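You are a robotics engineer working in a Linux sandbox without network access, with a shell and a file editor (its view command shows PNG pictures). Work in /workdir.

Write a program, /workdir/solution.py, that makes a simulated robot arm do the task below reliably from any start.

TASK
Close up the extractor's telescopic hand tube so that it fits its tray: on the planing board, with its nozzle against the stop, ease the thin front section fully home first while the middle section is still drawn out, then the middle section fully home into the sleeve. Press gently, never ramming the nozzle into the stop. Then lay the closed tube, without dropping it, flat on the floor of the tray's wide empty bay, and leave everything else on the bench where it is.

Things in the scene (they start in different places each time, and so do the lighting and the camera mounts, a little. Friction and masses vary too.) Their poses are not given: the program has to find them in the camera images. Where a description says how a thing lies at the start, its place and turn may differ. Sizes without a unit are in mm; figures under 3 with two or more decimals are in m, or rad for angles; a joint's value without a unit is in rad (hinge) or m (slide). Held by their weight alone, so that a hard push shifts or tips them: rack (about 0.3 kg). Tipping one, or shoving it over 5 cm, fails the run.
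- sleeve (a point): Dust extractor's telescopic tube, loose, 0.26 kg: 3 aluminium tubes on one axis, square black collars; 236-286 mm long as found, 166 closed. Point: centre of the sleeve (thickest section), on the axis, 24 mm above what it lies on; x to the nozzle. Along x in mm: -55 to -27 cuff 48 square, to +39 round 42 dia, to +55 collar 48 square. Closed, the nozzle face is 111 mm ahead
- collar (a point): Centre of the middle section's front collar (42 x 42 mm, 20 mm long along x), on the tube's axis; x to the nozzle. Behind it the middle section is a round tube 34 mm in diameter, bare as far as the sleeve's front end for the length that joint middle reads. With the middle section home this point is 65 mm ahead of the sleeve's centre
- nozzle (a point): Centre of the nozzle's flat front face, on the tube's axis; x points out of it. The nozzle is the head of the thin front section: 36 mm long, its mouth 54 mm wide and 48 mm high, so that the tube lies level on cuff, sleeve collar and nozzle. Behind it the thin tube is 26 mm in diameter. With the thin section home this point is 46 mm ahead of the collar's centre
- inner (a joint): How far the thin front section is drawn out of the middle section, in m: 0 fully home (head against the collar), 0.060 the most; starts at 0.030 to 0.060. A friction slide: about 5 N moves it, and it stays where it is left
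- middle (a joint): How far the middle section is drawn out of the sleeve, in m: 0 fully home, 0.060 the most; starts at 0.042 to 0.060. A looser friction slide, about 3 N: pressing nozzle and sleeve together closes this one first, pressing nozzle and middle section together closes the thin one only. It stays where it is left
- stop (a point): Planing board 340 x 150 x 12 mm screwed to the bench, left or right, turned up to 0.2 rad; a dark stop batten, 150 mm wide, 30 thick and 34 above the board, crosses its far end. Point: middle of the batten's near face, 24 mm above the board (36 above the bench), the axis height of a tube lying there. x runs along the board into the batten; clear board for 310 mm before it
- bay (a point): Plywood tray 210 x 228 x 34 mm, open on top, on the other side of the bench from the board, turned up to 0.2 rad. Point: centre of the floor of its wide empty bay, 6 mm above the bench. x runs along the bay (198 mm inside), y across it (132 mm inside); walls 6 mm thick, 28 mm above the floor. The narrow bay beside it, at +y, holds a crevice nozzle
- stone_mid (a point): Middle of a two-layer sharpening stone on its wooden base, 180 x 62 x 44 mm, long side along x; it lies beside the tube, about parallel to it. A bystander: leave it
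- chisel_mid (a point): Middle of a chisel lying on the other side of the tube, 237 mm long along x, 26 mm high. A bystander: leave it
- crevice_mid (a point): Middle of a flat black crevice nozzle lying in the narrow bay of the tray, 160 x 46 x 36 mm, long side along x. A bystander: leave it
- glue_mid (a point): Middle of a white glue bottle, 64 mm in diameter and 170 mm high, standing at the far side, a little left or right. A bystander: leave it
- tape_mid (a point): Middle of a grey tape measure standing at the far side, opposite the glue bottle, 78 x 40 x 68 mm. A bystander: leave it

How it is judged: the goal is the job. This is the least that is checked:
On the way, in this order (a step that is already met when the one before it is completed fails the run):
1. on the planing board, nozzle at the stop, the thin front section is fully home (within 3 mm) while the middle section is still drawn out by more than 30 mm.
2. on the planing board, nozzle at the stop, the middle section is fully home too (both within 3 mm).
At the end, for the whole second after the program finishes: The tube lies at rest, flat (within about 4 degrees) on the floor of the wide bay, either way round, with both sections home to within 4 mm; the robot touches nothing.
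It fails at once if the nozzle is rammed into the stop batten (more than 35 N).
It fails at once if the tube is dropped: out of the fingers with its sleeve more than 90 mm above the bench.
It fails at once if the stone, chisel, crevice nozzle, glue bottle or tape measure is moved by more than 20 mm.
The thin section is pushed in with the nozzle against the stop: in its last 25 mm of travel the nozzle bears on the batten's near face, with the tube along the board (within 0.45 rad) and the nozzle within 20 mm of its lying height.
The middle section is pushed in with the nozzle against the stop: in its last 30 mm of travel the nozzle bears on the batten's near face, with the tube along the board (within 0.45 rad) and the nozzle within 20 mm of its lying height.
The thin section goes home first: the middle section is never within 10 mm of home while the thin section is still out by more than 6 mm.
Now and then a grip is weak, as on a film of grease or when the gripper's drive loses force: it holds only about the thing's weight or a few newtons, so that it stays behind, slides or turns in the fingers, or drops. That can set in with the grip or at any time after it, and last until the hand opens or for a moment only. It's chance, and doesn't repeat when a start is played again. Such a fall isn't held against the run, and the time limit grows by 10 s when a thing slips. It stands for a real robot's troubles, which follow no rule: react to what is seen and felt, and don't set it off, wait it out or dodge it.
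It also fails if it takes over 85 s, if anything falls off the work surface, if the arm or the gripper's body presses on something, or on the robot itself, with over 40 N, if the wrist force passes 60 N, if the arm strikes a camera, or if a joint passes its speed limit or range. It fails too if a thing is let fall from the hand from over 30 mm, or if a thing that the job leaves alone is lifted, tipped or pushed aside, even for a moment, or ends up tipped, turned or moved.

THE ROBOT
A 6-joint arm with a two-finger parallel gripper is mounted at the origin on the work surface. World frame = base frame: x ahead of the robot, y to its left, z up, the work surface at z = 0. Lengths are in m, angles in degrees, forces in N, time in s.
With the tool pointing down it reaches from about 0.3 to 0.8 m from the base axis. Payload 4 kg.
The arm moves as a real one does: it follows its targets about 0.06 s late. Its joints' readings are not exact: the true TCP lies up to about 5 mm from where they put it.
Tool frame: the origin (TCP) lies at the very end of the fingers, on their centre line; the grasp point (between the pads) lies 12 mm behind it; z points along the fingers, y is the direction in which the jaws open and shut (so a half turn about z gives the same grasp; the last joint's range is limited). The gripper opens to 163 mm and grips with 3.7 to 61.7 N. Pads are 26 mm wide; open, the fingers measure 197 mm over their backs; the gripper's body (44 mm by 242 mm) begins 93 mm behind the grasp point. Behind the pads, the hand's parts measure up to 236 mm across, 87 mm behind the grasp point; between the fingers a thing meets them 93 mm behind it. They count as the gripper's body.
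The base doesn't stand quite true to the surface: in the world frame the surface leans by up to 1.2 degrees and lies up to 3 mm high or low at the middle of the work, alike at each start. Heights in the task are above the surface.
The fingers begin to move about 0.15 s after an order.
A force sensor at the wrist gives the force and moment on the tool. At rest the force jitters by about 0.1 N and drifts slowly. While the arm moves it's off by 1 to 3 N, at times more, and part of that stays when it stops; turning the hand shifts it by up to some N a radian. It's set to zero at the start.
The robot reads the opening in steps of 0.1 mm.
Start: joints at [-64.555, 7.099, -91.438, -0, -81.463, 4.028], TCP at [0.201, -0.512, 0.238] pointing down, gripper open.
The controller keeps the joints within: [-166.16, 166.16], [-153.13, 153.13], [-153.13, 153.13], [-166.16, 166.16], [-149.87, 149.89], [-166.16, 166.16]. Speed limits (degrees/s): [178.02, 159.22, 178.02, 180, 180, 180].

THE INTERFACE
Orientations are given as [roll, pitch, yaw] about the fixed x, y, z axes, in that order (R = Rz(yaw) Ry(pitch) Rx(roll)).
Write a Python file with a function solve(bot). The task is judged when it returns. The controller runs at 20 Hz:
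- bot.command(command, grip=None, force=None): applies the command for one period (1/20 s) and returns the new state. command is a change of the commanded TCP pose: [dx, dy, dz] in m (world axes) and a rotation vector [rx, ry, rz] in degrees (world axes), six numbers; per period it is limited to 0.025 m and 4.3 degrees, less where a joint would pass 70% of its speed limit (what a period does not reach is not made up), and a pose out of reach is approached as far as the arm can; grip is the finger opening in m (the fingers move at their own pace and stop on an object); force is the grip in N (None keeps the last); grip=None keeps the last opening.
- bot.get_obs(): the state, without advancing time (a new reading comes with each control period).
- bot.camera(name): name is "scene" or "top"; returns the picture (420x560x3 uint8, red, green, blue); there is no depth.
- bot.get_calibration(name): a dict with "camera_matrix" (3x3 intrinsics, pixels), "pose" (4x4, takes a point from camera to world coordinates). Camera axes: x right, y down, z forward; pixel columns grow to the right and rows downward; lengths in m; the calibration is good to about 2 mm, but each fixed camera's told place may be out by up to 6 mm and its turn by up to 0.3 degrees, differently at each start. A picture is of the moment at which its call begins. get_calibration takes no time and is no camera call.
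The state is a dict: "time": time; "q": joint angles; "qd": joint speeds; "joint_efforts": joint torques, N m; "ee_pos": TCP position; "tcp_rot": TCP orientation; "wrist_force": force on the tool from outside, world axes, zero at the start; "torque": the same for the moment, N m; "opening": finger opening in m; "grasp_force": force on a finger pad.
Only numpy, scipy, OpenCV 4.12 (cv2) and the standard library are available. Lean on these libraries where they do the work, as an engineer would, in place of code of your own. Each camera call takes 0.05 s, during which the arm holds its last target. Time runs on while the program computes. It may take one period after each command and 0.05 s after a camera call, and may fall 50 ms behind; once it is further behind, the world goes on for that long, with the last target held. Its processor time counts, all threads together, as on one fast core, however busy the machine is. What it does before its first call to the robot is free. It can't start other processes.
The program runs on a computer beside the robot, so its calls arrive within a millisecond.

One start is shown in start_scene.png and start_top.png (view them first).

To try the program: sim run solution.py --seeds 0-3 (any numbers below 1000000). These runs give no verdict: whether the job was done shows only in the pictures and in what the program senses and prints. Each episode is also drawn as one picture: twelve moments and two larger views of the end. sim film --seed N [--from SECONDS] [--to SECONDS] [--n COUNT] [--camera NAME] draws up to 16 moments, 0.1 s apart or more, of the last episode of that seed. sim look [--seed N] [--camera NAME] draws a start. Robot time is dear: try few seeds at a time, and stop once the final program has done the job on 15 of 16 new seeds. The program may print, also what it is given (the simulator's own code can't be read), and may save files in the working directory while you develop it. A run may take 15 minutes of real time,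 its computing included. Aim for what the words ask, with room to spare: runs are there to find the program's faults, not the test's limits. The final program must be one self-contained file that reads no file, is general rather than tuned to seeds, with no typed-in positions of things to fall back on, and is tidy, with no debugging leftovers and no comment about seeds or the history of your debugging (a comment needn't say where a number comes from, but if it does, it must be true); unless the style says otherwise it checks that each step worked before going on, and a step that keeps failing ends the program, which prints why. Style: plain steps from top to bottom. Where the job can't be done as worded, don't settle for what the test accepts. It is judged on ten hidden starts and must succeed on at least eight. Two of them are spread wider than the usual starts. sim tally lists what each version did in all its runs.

View /workdir/start_scene.png

View /workdir/start_top.png

```bash
cd /workdir; ls -la; sim --help; sim run --help; sim look --help; sim film --help; nproc; python3 -c "import cv2,scipy,numpy;print(cv2.__version__,scipy.__version__,numpy.__version__)"
```

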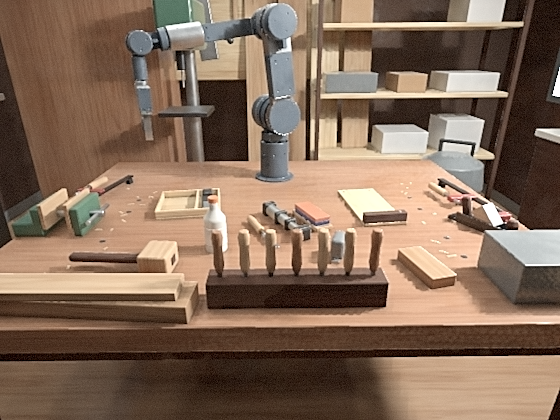

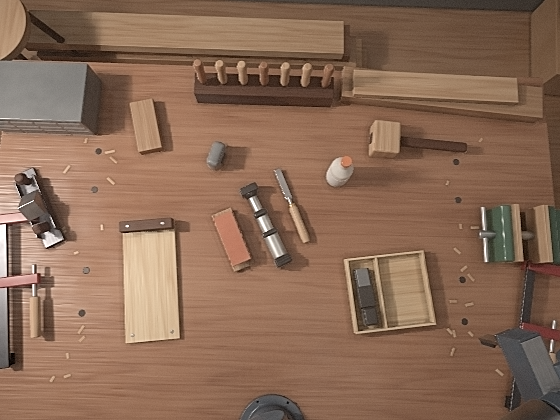

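```text
total 732
drwxr-xr-x  3 agent agent   4096 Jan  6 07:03 .
drwxr-xr-x 23 root  root    4096 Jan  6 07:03 ..
drwxr-xr-x  2 agent agent   4096 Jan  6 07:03 pics
-rw-r--r--  1 agent agent 390720 Jan  1  1970 start_scene.png
-rw-r--r--  1 agent agent 343916 Jan  1  1970 start_top.png
usage: sim [-h] {run,look,film,tally} ...

positional arguments:
  {run,look,film,tally}

options:
  -h, --help            show this help message and exit
usage: sim run [-h] [--seeds SEEDS] [--film] program

positional arguments:
  program

options:
  -h, --help     show this help message and exit
  --seeds SEEDS
  --film
usage: sim look [-h] [--seed SEED] [--camera CAMERA]

options:
  -h, --help       show this help message and exit
  --seed SEED
  --camera CAMERA
usage: sim film [-h] [--seed SEED] [--from START] [--to STOP] [--n N]
                [--camera CAMERA]

options:
  -h, --help       show this help message and exit
  --seed SEED
  --from START
  --to STOP
  --n N
  --camera CAMERA
4
4.12.0 1.16.1 2.3.5
```

```bash
cd /workdir; for s in 0 1 2; do sim look --seed $s --camera top; done; sim look --seed 1; ls -la pics .
```

```text
picture: /workdir/pics/look_1.png
picture: /workdir/pics/look_2.png
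picture: /workdir/pics/look_3.png
picture: /workdir/pics/look_4.png
.:
total 732
drwxr-xr-x  3 agent agent   4096 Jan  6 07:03 .
drwxr-xr-x 23 root  root    4096 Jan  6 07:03 ..
drwxr-xr-x  2 agent agent   4096 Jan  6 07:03 pics
-rw-r--r--  1 agent agent 390720 Jan  1  1970 start_scene.png
-rw-r--r--  1 agent agent 343916 Jan  1  1970 start_top.png

pics:
total 1384
drwxr-xr-x 2 agent agent   4096 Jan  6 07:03 .
drwxr-xr-x 3 agent agent   4096 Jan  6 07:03 ..
-rw-r--r-- 1 agent agent 348741 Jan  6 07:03 look_1.png
-rw-r--r-- 1 agent agent 345862 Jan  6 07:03 look_2.png
-rw-r--r-- 1 agent agent 346056 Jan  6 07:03 look_3.png
-rw-r--r-- 1 agent agent 359844 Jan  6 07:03 look_4.png
```

```bash
cd /workdir; mkdir -p data; cat > cap.py <<'E'
import numpy as np, time, os
def solve(bot):
    o=bot.get_obs()
    d={}
    for n in ("top","scene"):
        d[n]=np.array([bot.camera(n) for _ in range(3)])
        c=bot.get_calibration(n); d[n+"_K"]=np.array(c["camera_matrix"]); d[n+"_T"]=np.array(c["pose"])
    k=len(os.listdir("/workdir/data"))
    np.savez("/workdir/data/c%d_%d.npz"%(k,time.time_ns()%100000),**d)
    print(k,o); print(d["top_K"],d["top_T"],d["scene_K"],d["scene_T"])
E
sim run cap.py --seeds 0-3; ls data
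```

View /workdir/pics/look_1.png

```text
seed 0: ran (1.6 s)
  peaks (forces smoothed over 0.04 s; joint_speed as a share of its limit): {'wrist_N': 0.04, 'joint_speed': 0.0}
  printed:
    0 {'time': 0.0, 'q': array([-6.45554636e+01,  7.12386277e+00, -9.14442838e+01,  2.85358460e-03,
           -8.14633274e+01,  4.02720705e+00]), 'qd': array([ 0.04190389, -0.02386268, -0.04912828, -0.01078064, -0.08344292,
            0.00654319]), 'joint_efforts': array([ 9.41716134e-02, -3.67375834e+01,  3.03355901e+01, -8.89939751e-01,
            2.25271047e-02,  2.03119914e-02]), 'ee_pos': array([ 0.20082169, -0.51193298,  0.23819883]), 'tcp_rot': array([-1.79999396e+02,  3.15944206e-02, -6.85830949e+01]), 'wrist_force': array([0., 0., 0.]), 'torque': array([-3.21823265e-05, -4.52815616e-04,  2.73912875e-04]), 'grasp_force': 0.0, 'opening': 0.163308}
    [[417.34599991   0.         276.22902125]
     [  0.         417.34599991 210.52117231]
     [  0.           0.           1.        ]] [[-0.00731313 -0.9859259   0.16702287  0.40985224]
     [-0.99996229  0.00799278  0.00339739 -0.00494571]
     [-0.00468456 -0.16699172 -0.98594717  1.20238979]
     [ 0.          0.          0.          1.        ]] [[381.40118736   0.         275.93027378]
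     [  0.         381.40118736 209.84759627]
     [  0.           0.           1.        ]] [[-3.92898584e-03  3.84825637e-01 -9.22980927e-01  1.73940626e+00]
     [ 9.99902635e-01  1.38704468e-02  1.52668401e-03  1.32195713e-02]
     [ 1.33896650e-02 -9.22885063e-01 -3.84842665e-01  5.52294730e-01]
     [ 0.00000000e+00  0.00000000e+00  0.00000000e+00  1.00000000e+00]]
seed 1: ran (1.6 s)
  peaks (forces smoothed over 0.04 s; joint_speed as a share of its limit): {'wrist_N': 0.04, 'joint_speed': 0.0}
  printed:
    2 {'time': 0.0, 'q': array([-6.45551444e+01,  7.12415535e+00, -9.14447290e+01,  2.53580292e-03,
           -8.14632372e+01,  4.02805149e+00]), 'qd': array([-0.0047653 ,  0.00903585, -0.03917455,  0.01449828,  0.04642289,
            0.065429  ]), 'joint_efforts': array([  0.10517685, -36.80413201,  30.36070783,  -0.88240305,
             0.07860732,   0.0472718 ]), 'ee_pos': array([ 0.20082157, -0.51192999,  0.23819241]), 'tcp_rot': array([-1.79999755e+02,  3.22183755e-02, -6.85835729e+01]), 'wrist_force': array([0., 0., 0.]), 'torque': array([0.00524839, 0.00349873, 0.00197765]), 'grasp_force': 0.0, 'opening': 0.163308}
    [[417.34599991   0.         276.22902125]
     [  0.         417.34599991 210.52117231]
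     [  0.           0.           1.        ]] [[-0.01991299 -0.98430325  0.17535847  0.39251   ]
     [-0.99974359  0.0214945   0.00712381  0.00548948]
     [-0.01078123 -0.17517165 -0.98447888  1.22365223]
     [ 0.          0.          0.          1.        ]] [[381.40118736   0.         275.93027378]
     [  0.         381.40118736 209.84759627]
     [  0.           0.           1.        ]] [[ 0.02070243  0.36402969 -0.93115723  1.74190205]
     [ 0.99966811  0.00674567  0.0248628  -0.00794459]
     [ 0.01533208 -0.93136291 -0.36376922  0.5137615 ]
     [ 0.          0.          0.          1.        ]]
seed 2: ran (1.6 s)
  peaks (forces smoothed over 0.04 s; joint_speed as a share of its limit): {'wrist_N': 0.04, 'joint_speed': 0.0}
  printed:
    1 {'time': 0.0, 'q': array([-6.45547147e+01,  7.12416628e+00, -9.14445237e+01,  2.82381336e-03,
           -8.14635846e+01,  4.02830762e+00]), 'qd': array([-0.01318123, -0.03309995,  0.06137179,  0.0416567 ,  0.0137221 ,
           -0.04308071]), 'joint_efforts': array([ 9.43539266e-02, -3.68488667e+01,  3.03336068e+01, -8.90951460e-01,
            2.71320430e-02, -3.65445371e-02]), 'ee_pos': array([ 0.20082668, -0.51192718,  0.23819384]), 'tcp_rot': array([-1.79999482e+02,  3.23909440e-02, -6.85834421e+01]), 'wrist_force': array([0., 0., 0.]), 'torque': array([-8.05687484e-05,  7.62476471e-04,  5.74978514e-04]), 'grasp_force': 0.0, 'opening': 0.163308}
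    [[417.34599991   0.         276.22902125]
     [  0.         417.34599991 210.52117231]
     [  0.           0.           1.        ]] [[ 0.01458171 -0.98519089  0.17083992  0.40398058]
     [-0.99967312 -0.01795263 -0.01820317  0.02241026]
     [ 0.02100063 -0.17051864 -0.98513063  1.22898296]
     [ 0.          0.          0.          1.        ]] [[381.40118736   0.         275.93027378]
     [  0.         381.40118736 209.84759627]
     [  0.           0.           1.        ]] [[-0.01081544  0.37963046 -0.92507499  1.75860402]
     [ 0.99982563 -0.00997846 -0.01578432  0.01946922]
     [-0.01522303 -0.9250844  -0.37945635  0.53795523]
     [ 0.          0.          0.          1.        ]]
seed 3: ran (1.6 s)
  peaks (forces smoothed over 0.04 s; joint_speed as a share of its limit): {'wrist_N': 0.04, 'joint_speed': 0.0}
  printed:
    3 {'time': 0.0, 'q': array([-6.45550243e+01,  7.12410883e+00, -9.14448425e+01,  2.78753248e-03,
           -8.14628075e+01,  4.02788327e+00]), 'qd': array([-0.0242954 ,  0.03085866,  0.0258411 ,  0.05509078, -0.0405028 ,
           -0.02723228]), 'joint_efforts': array([ 5.18782043e-02, -3.69240254e+01,  3.03221736e+01, -8.34015407e-01,
            5.10802333e-02, -7.26566616e-03]), 'ee_pos': array([ 0.20082474, -0.51193051,  0.23819162]), 'tcp_rot': array([-1.79999481e+02,  3.18740973e-02, -6.85833220e+01]), 'wrist_force': array([0., 0., 0.]), 'torque': array([-0.00413177,  0.00064715,  0.00314975]), 'grasp_force': 0.0, 'opening': 0.163308}
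    [[417.34599991   0.         276.22902125]
     [  0.         417.34599991 210.52117231]
     [  0.           0.           1.        ]] [[ 0.02309955 -0.98976924  0.14079508  0.41701653]
     [-0.99964271 -0.0209728   0.01657061  0.00560678]
     [-0.01344821 -0.14112755 -0.98990008  1.22968336]
     [ 0.          0.          0.          1.        ]] [[381.40118736   0.         275.93027378]
     [  0.         381.40118736 209.84759627]
     [  0.           0.           1.        ]] [[-2.93612011e-03  3.82032889e-01 -9.24144064e-01  1.75783735e+00]
     [ 9.99995502e-01  5.55413261e-04 -2.94750665e-03  4.02051457e-03]
     [-6.12762612e-04 -9.24148561e-01 -3.82032802e-01  5.39135838e-01]
     [ 0.00000000e+00  0.00000000e+00  0.00000000e+00  1.00000000e+00]]
4 run
c0_30858.npz
c1_23732.npz
c2_4372.npz
c3_95608.npz
```

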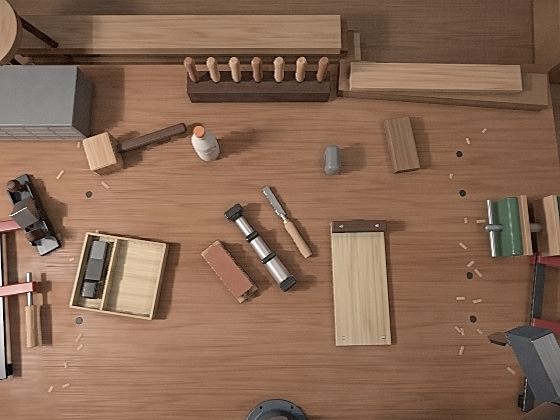

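```bash
cd /workdir; mv data/c0_* data/s0.npz; mv data/c2_* data/s1.npz; mv data/c1_* data/s2.npz; mv data/c3_* data/s3.npz
sed -i 's/print(k,o).*/print(k)/' cap.py
for s in 4 5 6 7 8 9 10 11; do sim run cap.py --seeds $s >/dev/null; mv data/c*.npz data/s$s.npz; done; ls data
cat > rect.py <<'E'
import numpy as np, cv2
def rect(img,K,T,z,x0,x1,y0,y1,res):
    xs=np.arange(x1,x0,-res); ys=np.arange(y1,y0,-res)
    X,Y=np.meshgrid(xs,ys,indexing='ij')
    P=np.stack([X,Y,np.full_like(X,z)],-1)
    c=(P-T[:3,3])@T[:3,:3]; u=c@K.T; u=(u[...,:2]/u[...,2:]).astype(np.float32)
    return cv2.remap(img,u[...,0],u[...,1],cv2.INTER_CUBIC)
if __name__=="__main__":
  for b in (0,6):
    ims=[]
    for s in range(b,b+6):
        d=np.load(f"data/s{s}.npz")
        ims.append(rect(d['top'].mean(0).astype(np.uint8),d['top_K'],d['top_T'],0.02,0.2,0.85,-0.6,0.6,0.00133))
    cv2.imwrite(f"m{b}.png",np.vstack([np.hstack(ims[i:i+2]) for i in (0,2,4)])[...,::-1])
E
python3 rect.py
```

View /workdir/m0.png

View /workdir/m6.png

```text
s0.npz
s1.npz
s10.npz
s11.npz
s2.npz
s3.npz
s4.npz
s5.npz
s6.npz
s7.npz
s8.npz
s9.npz
```

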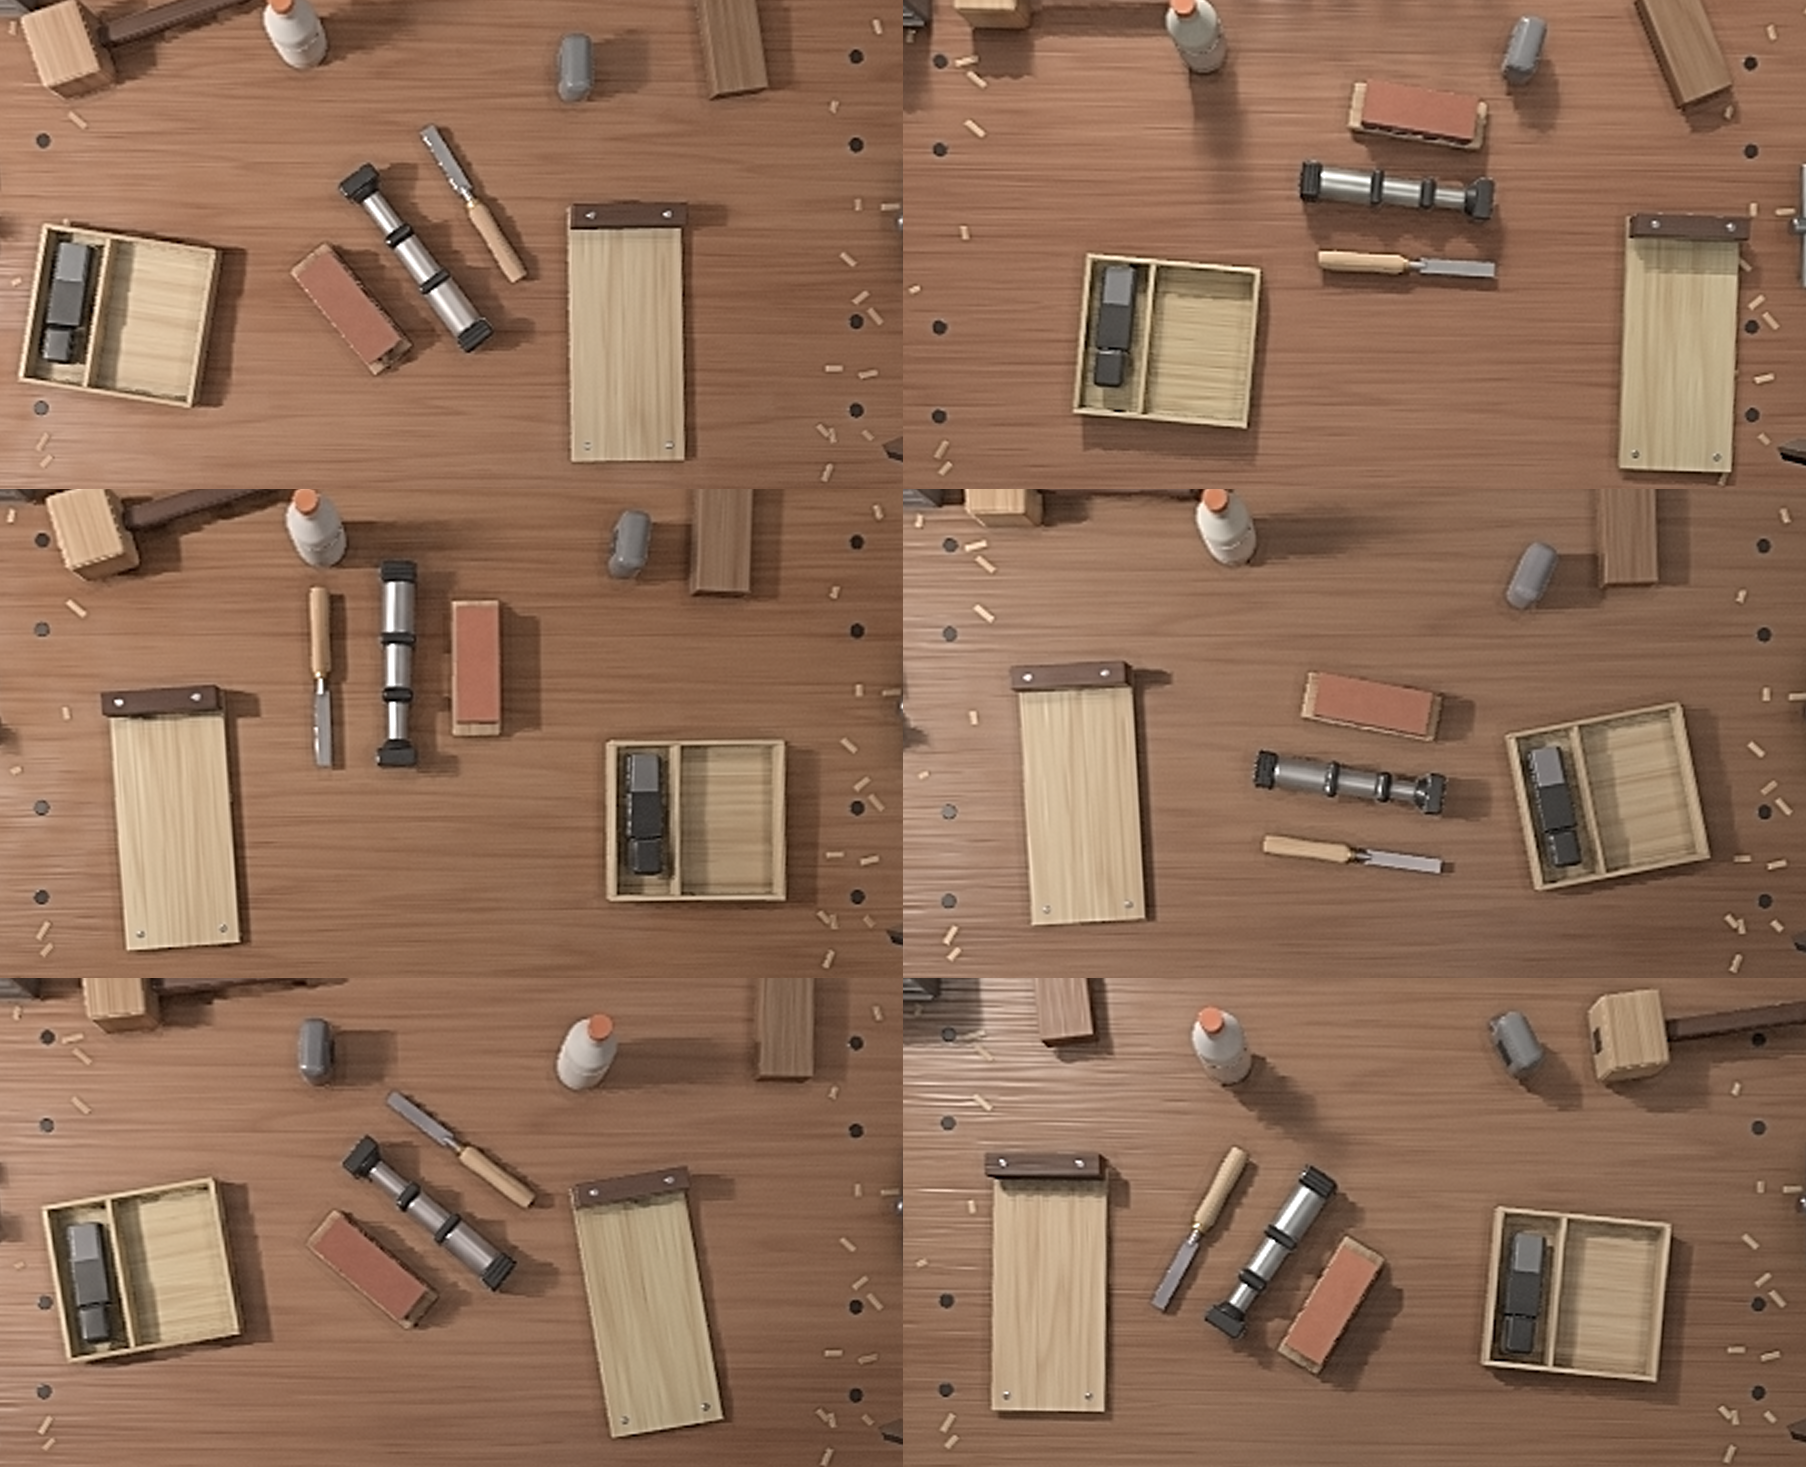

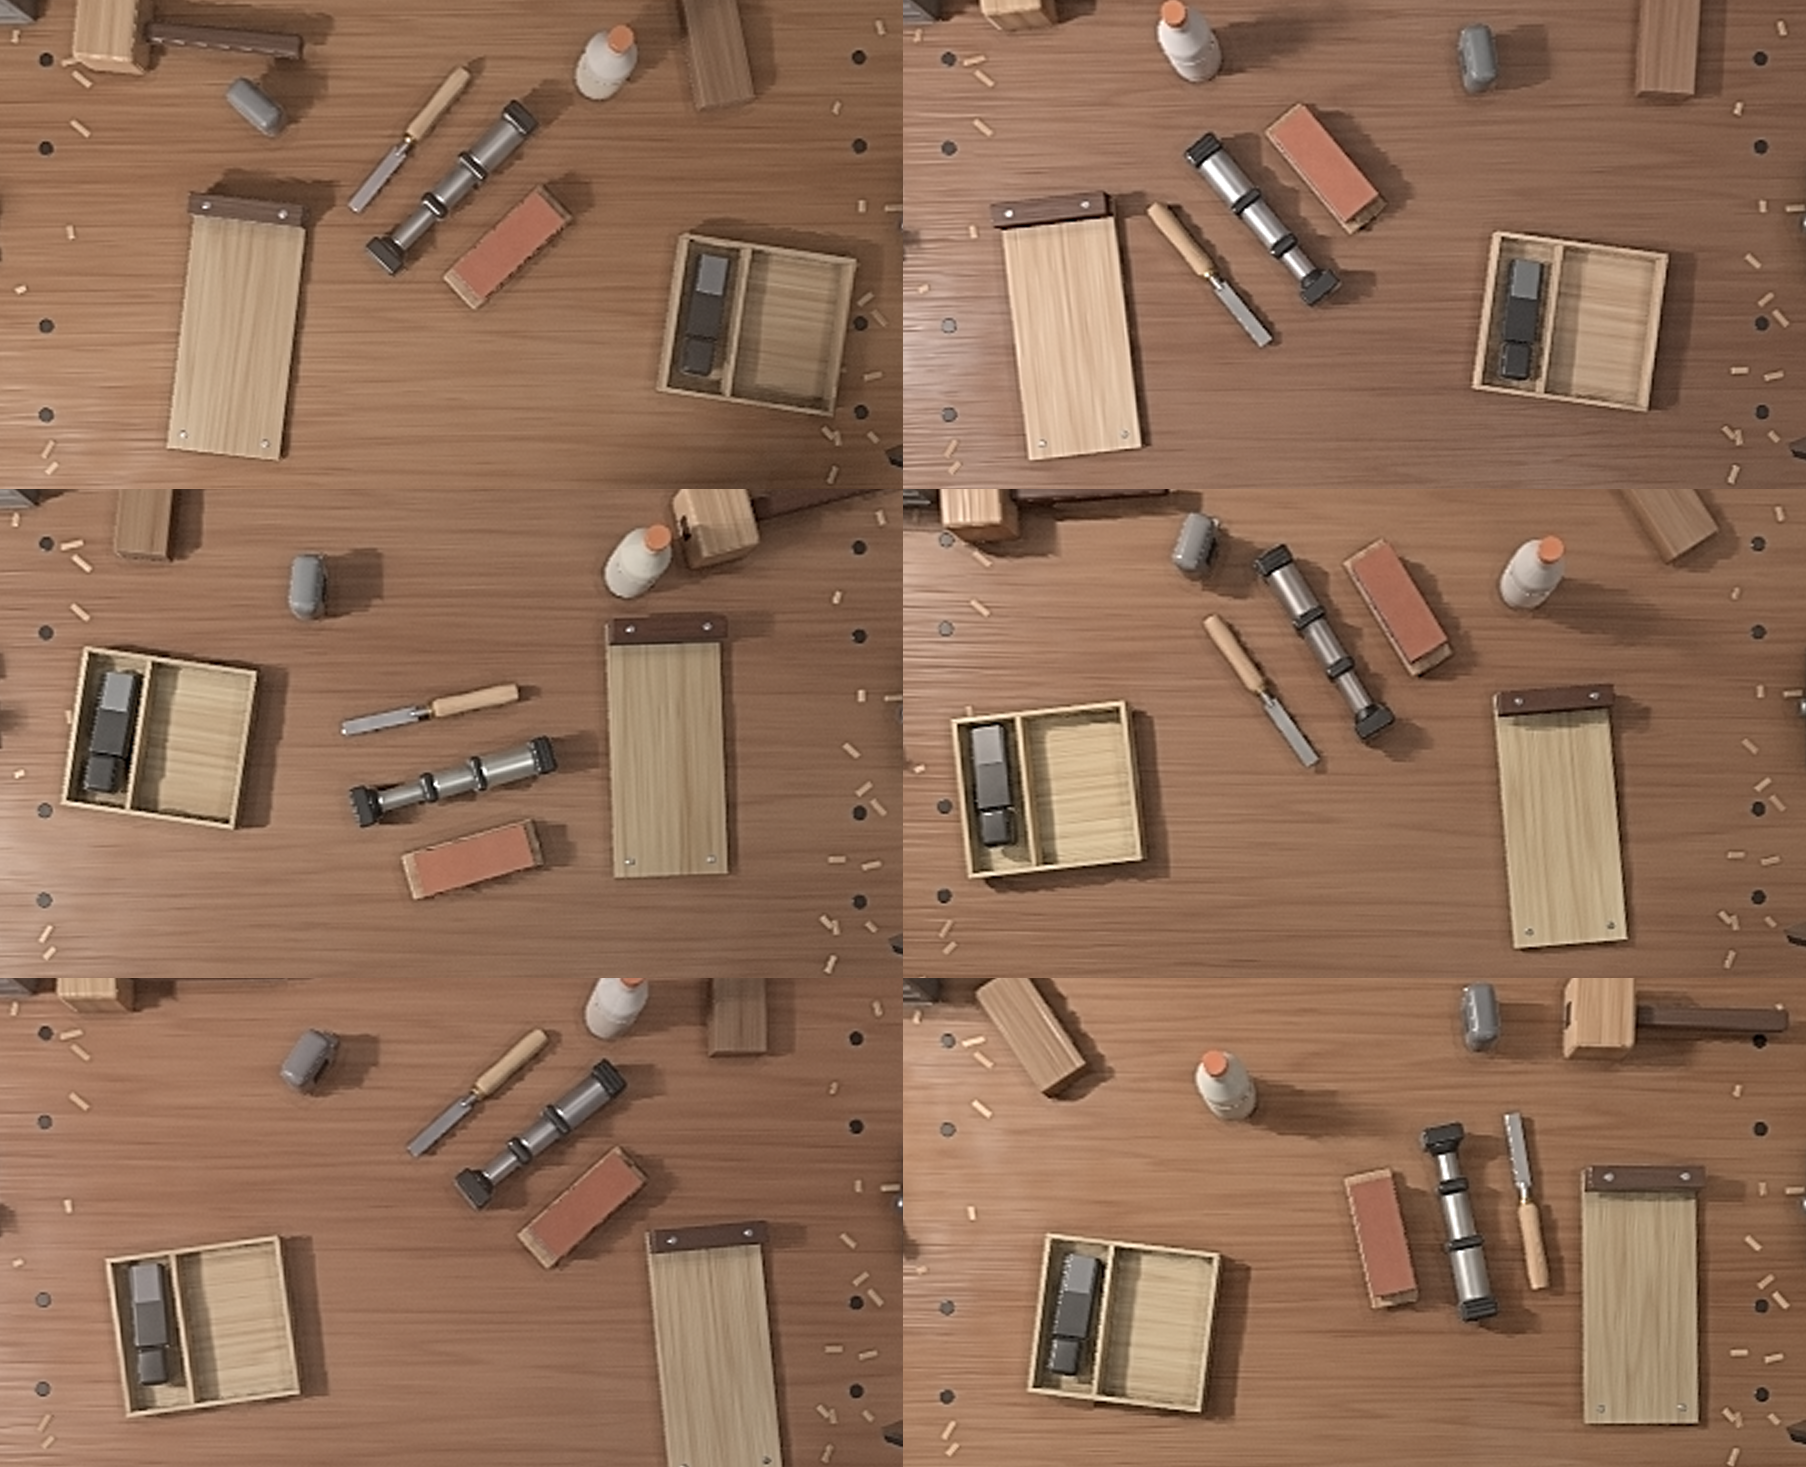

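```bash
cd /workdir; cat > z.py <<'E'
import numpy as np, cv2
from rect import rect
c={0:(417,258),1:(1398-903,190),2:(398,665-489),3:(1350-903,782-489),4:(430,1213-978),5:(1270-903,1252-978),6:(450,187),9:(1325-903,640-489)}
ims=[]
for s,(u,v) in c.items():
    d=np.load(f"data/s{s}.npz"); x=.85-v*.00133; y=.6-u*.00133
    ims.append(rect(d['top'][0],d['top_K'],d['top_T'],0.024,x-.17,x+.17,y-.17,y+.17,0.00075)[:450,:450])
cv2.imwrite("z.png",np.vstack([np.hstack(ims[:4]),np.hstack(ims[4:])])[...,::-1])
d=np.load("data/s0.npz"); print((d['top'][0].astype(float)-d['top'][1]).std())
cv2.imwrite("z2.png",cv2.resize(d['scene'][0][150:300,100:460],None,fx=4,fy=4,interpolation=cv2.INTER_CUBIC)[...,::-1])
E
python3 z.py
```

View /workdir/z.png

View /workdir/z2.png

```text
3.367324453309097
```

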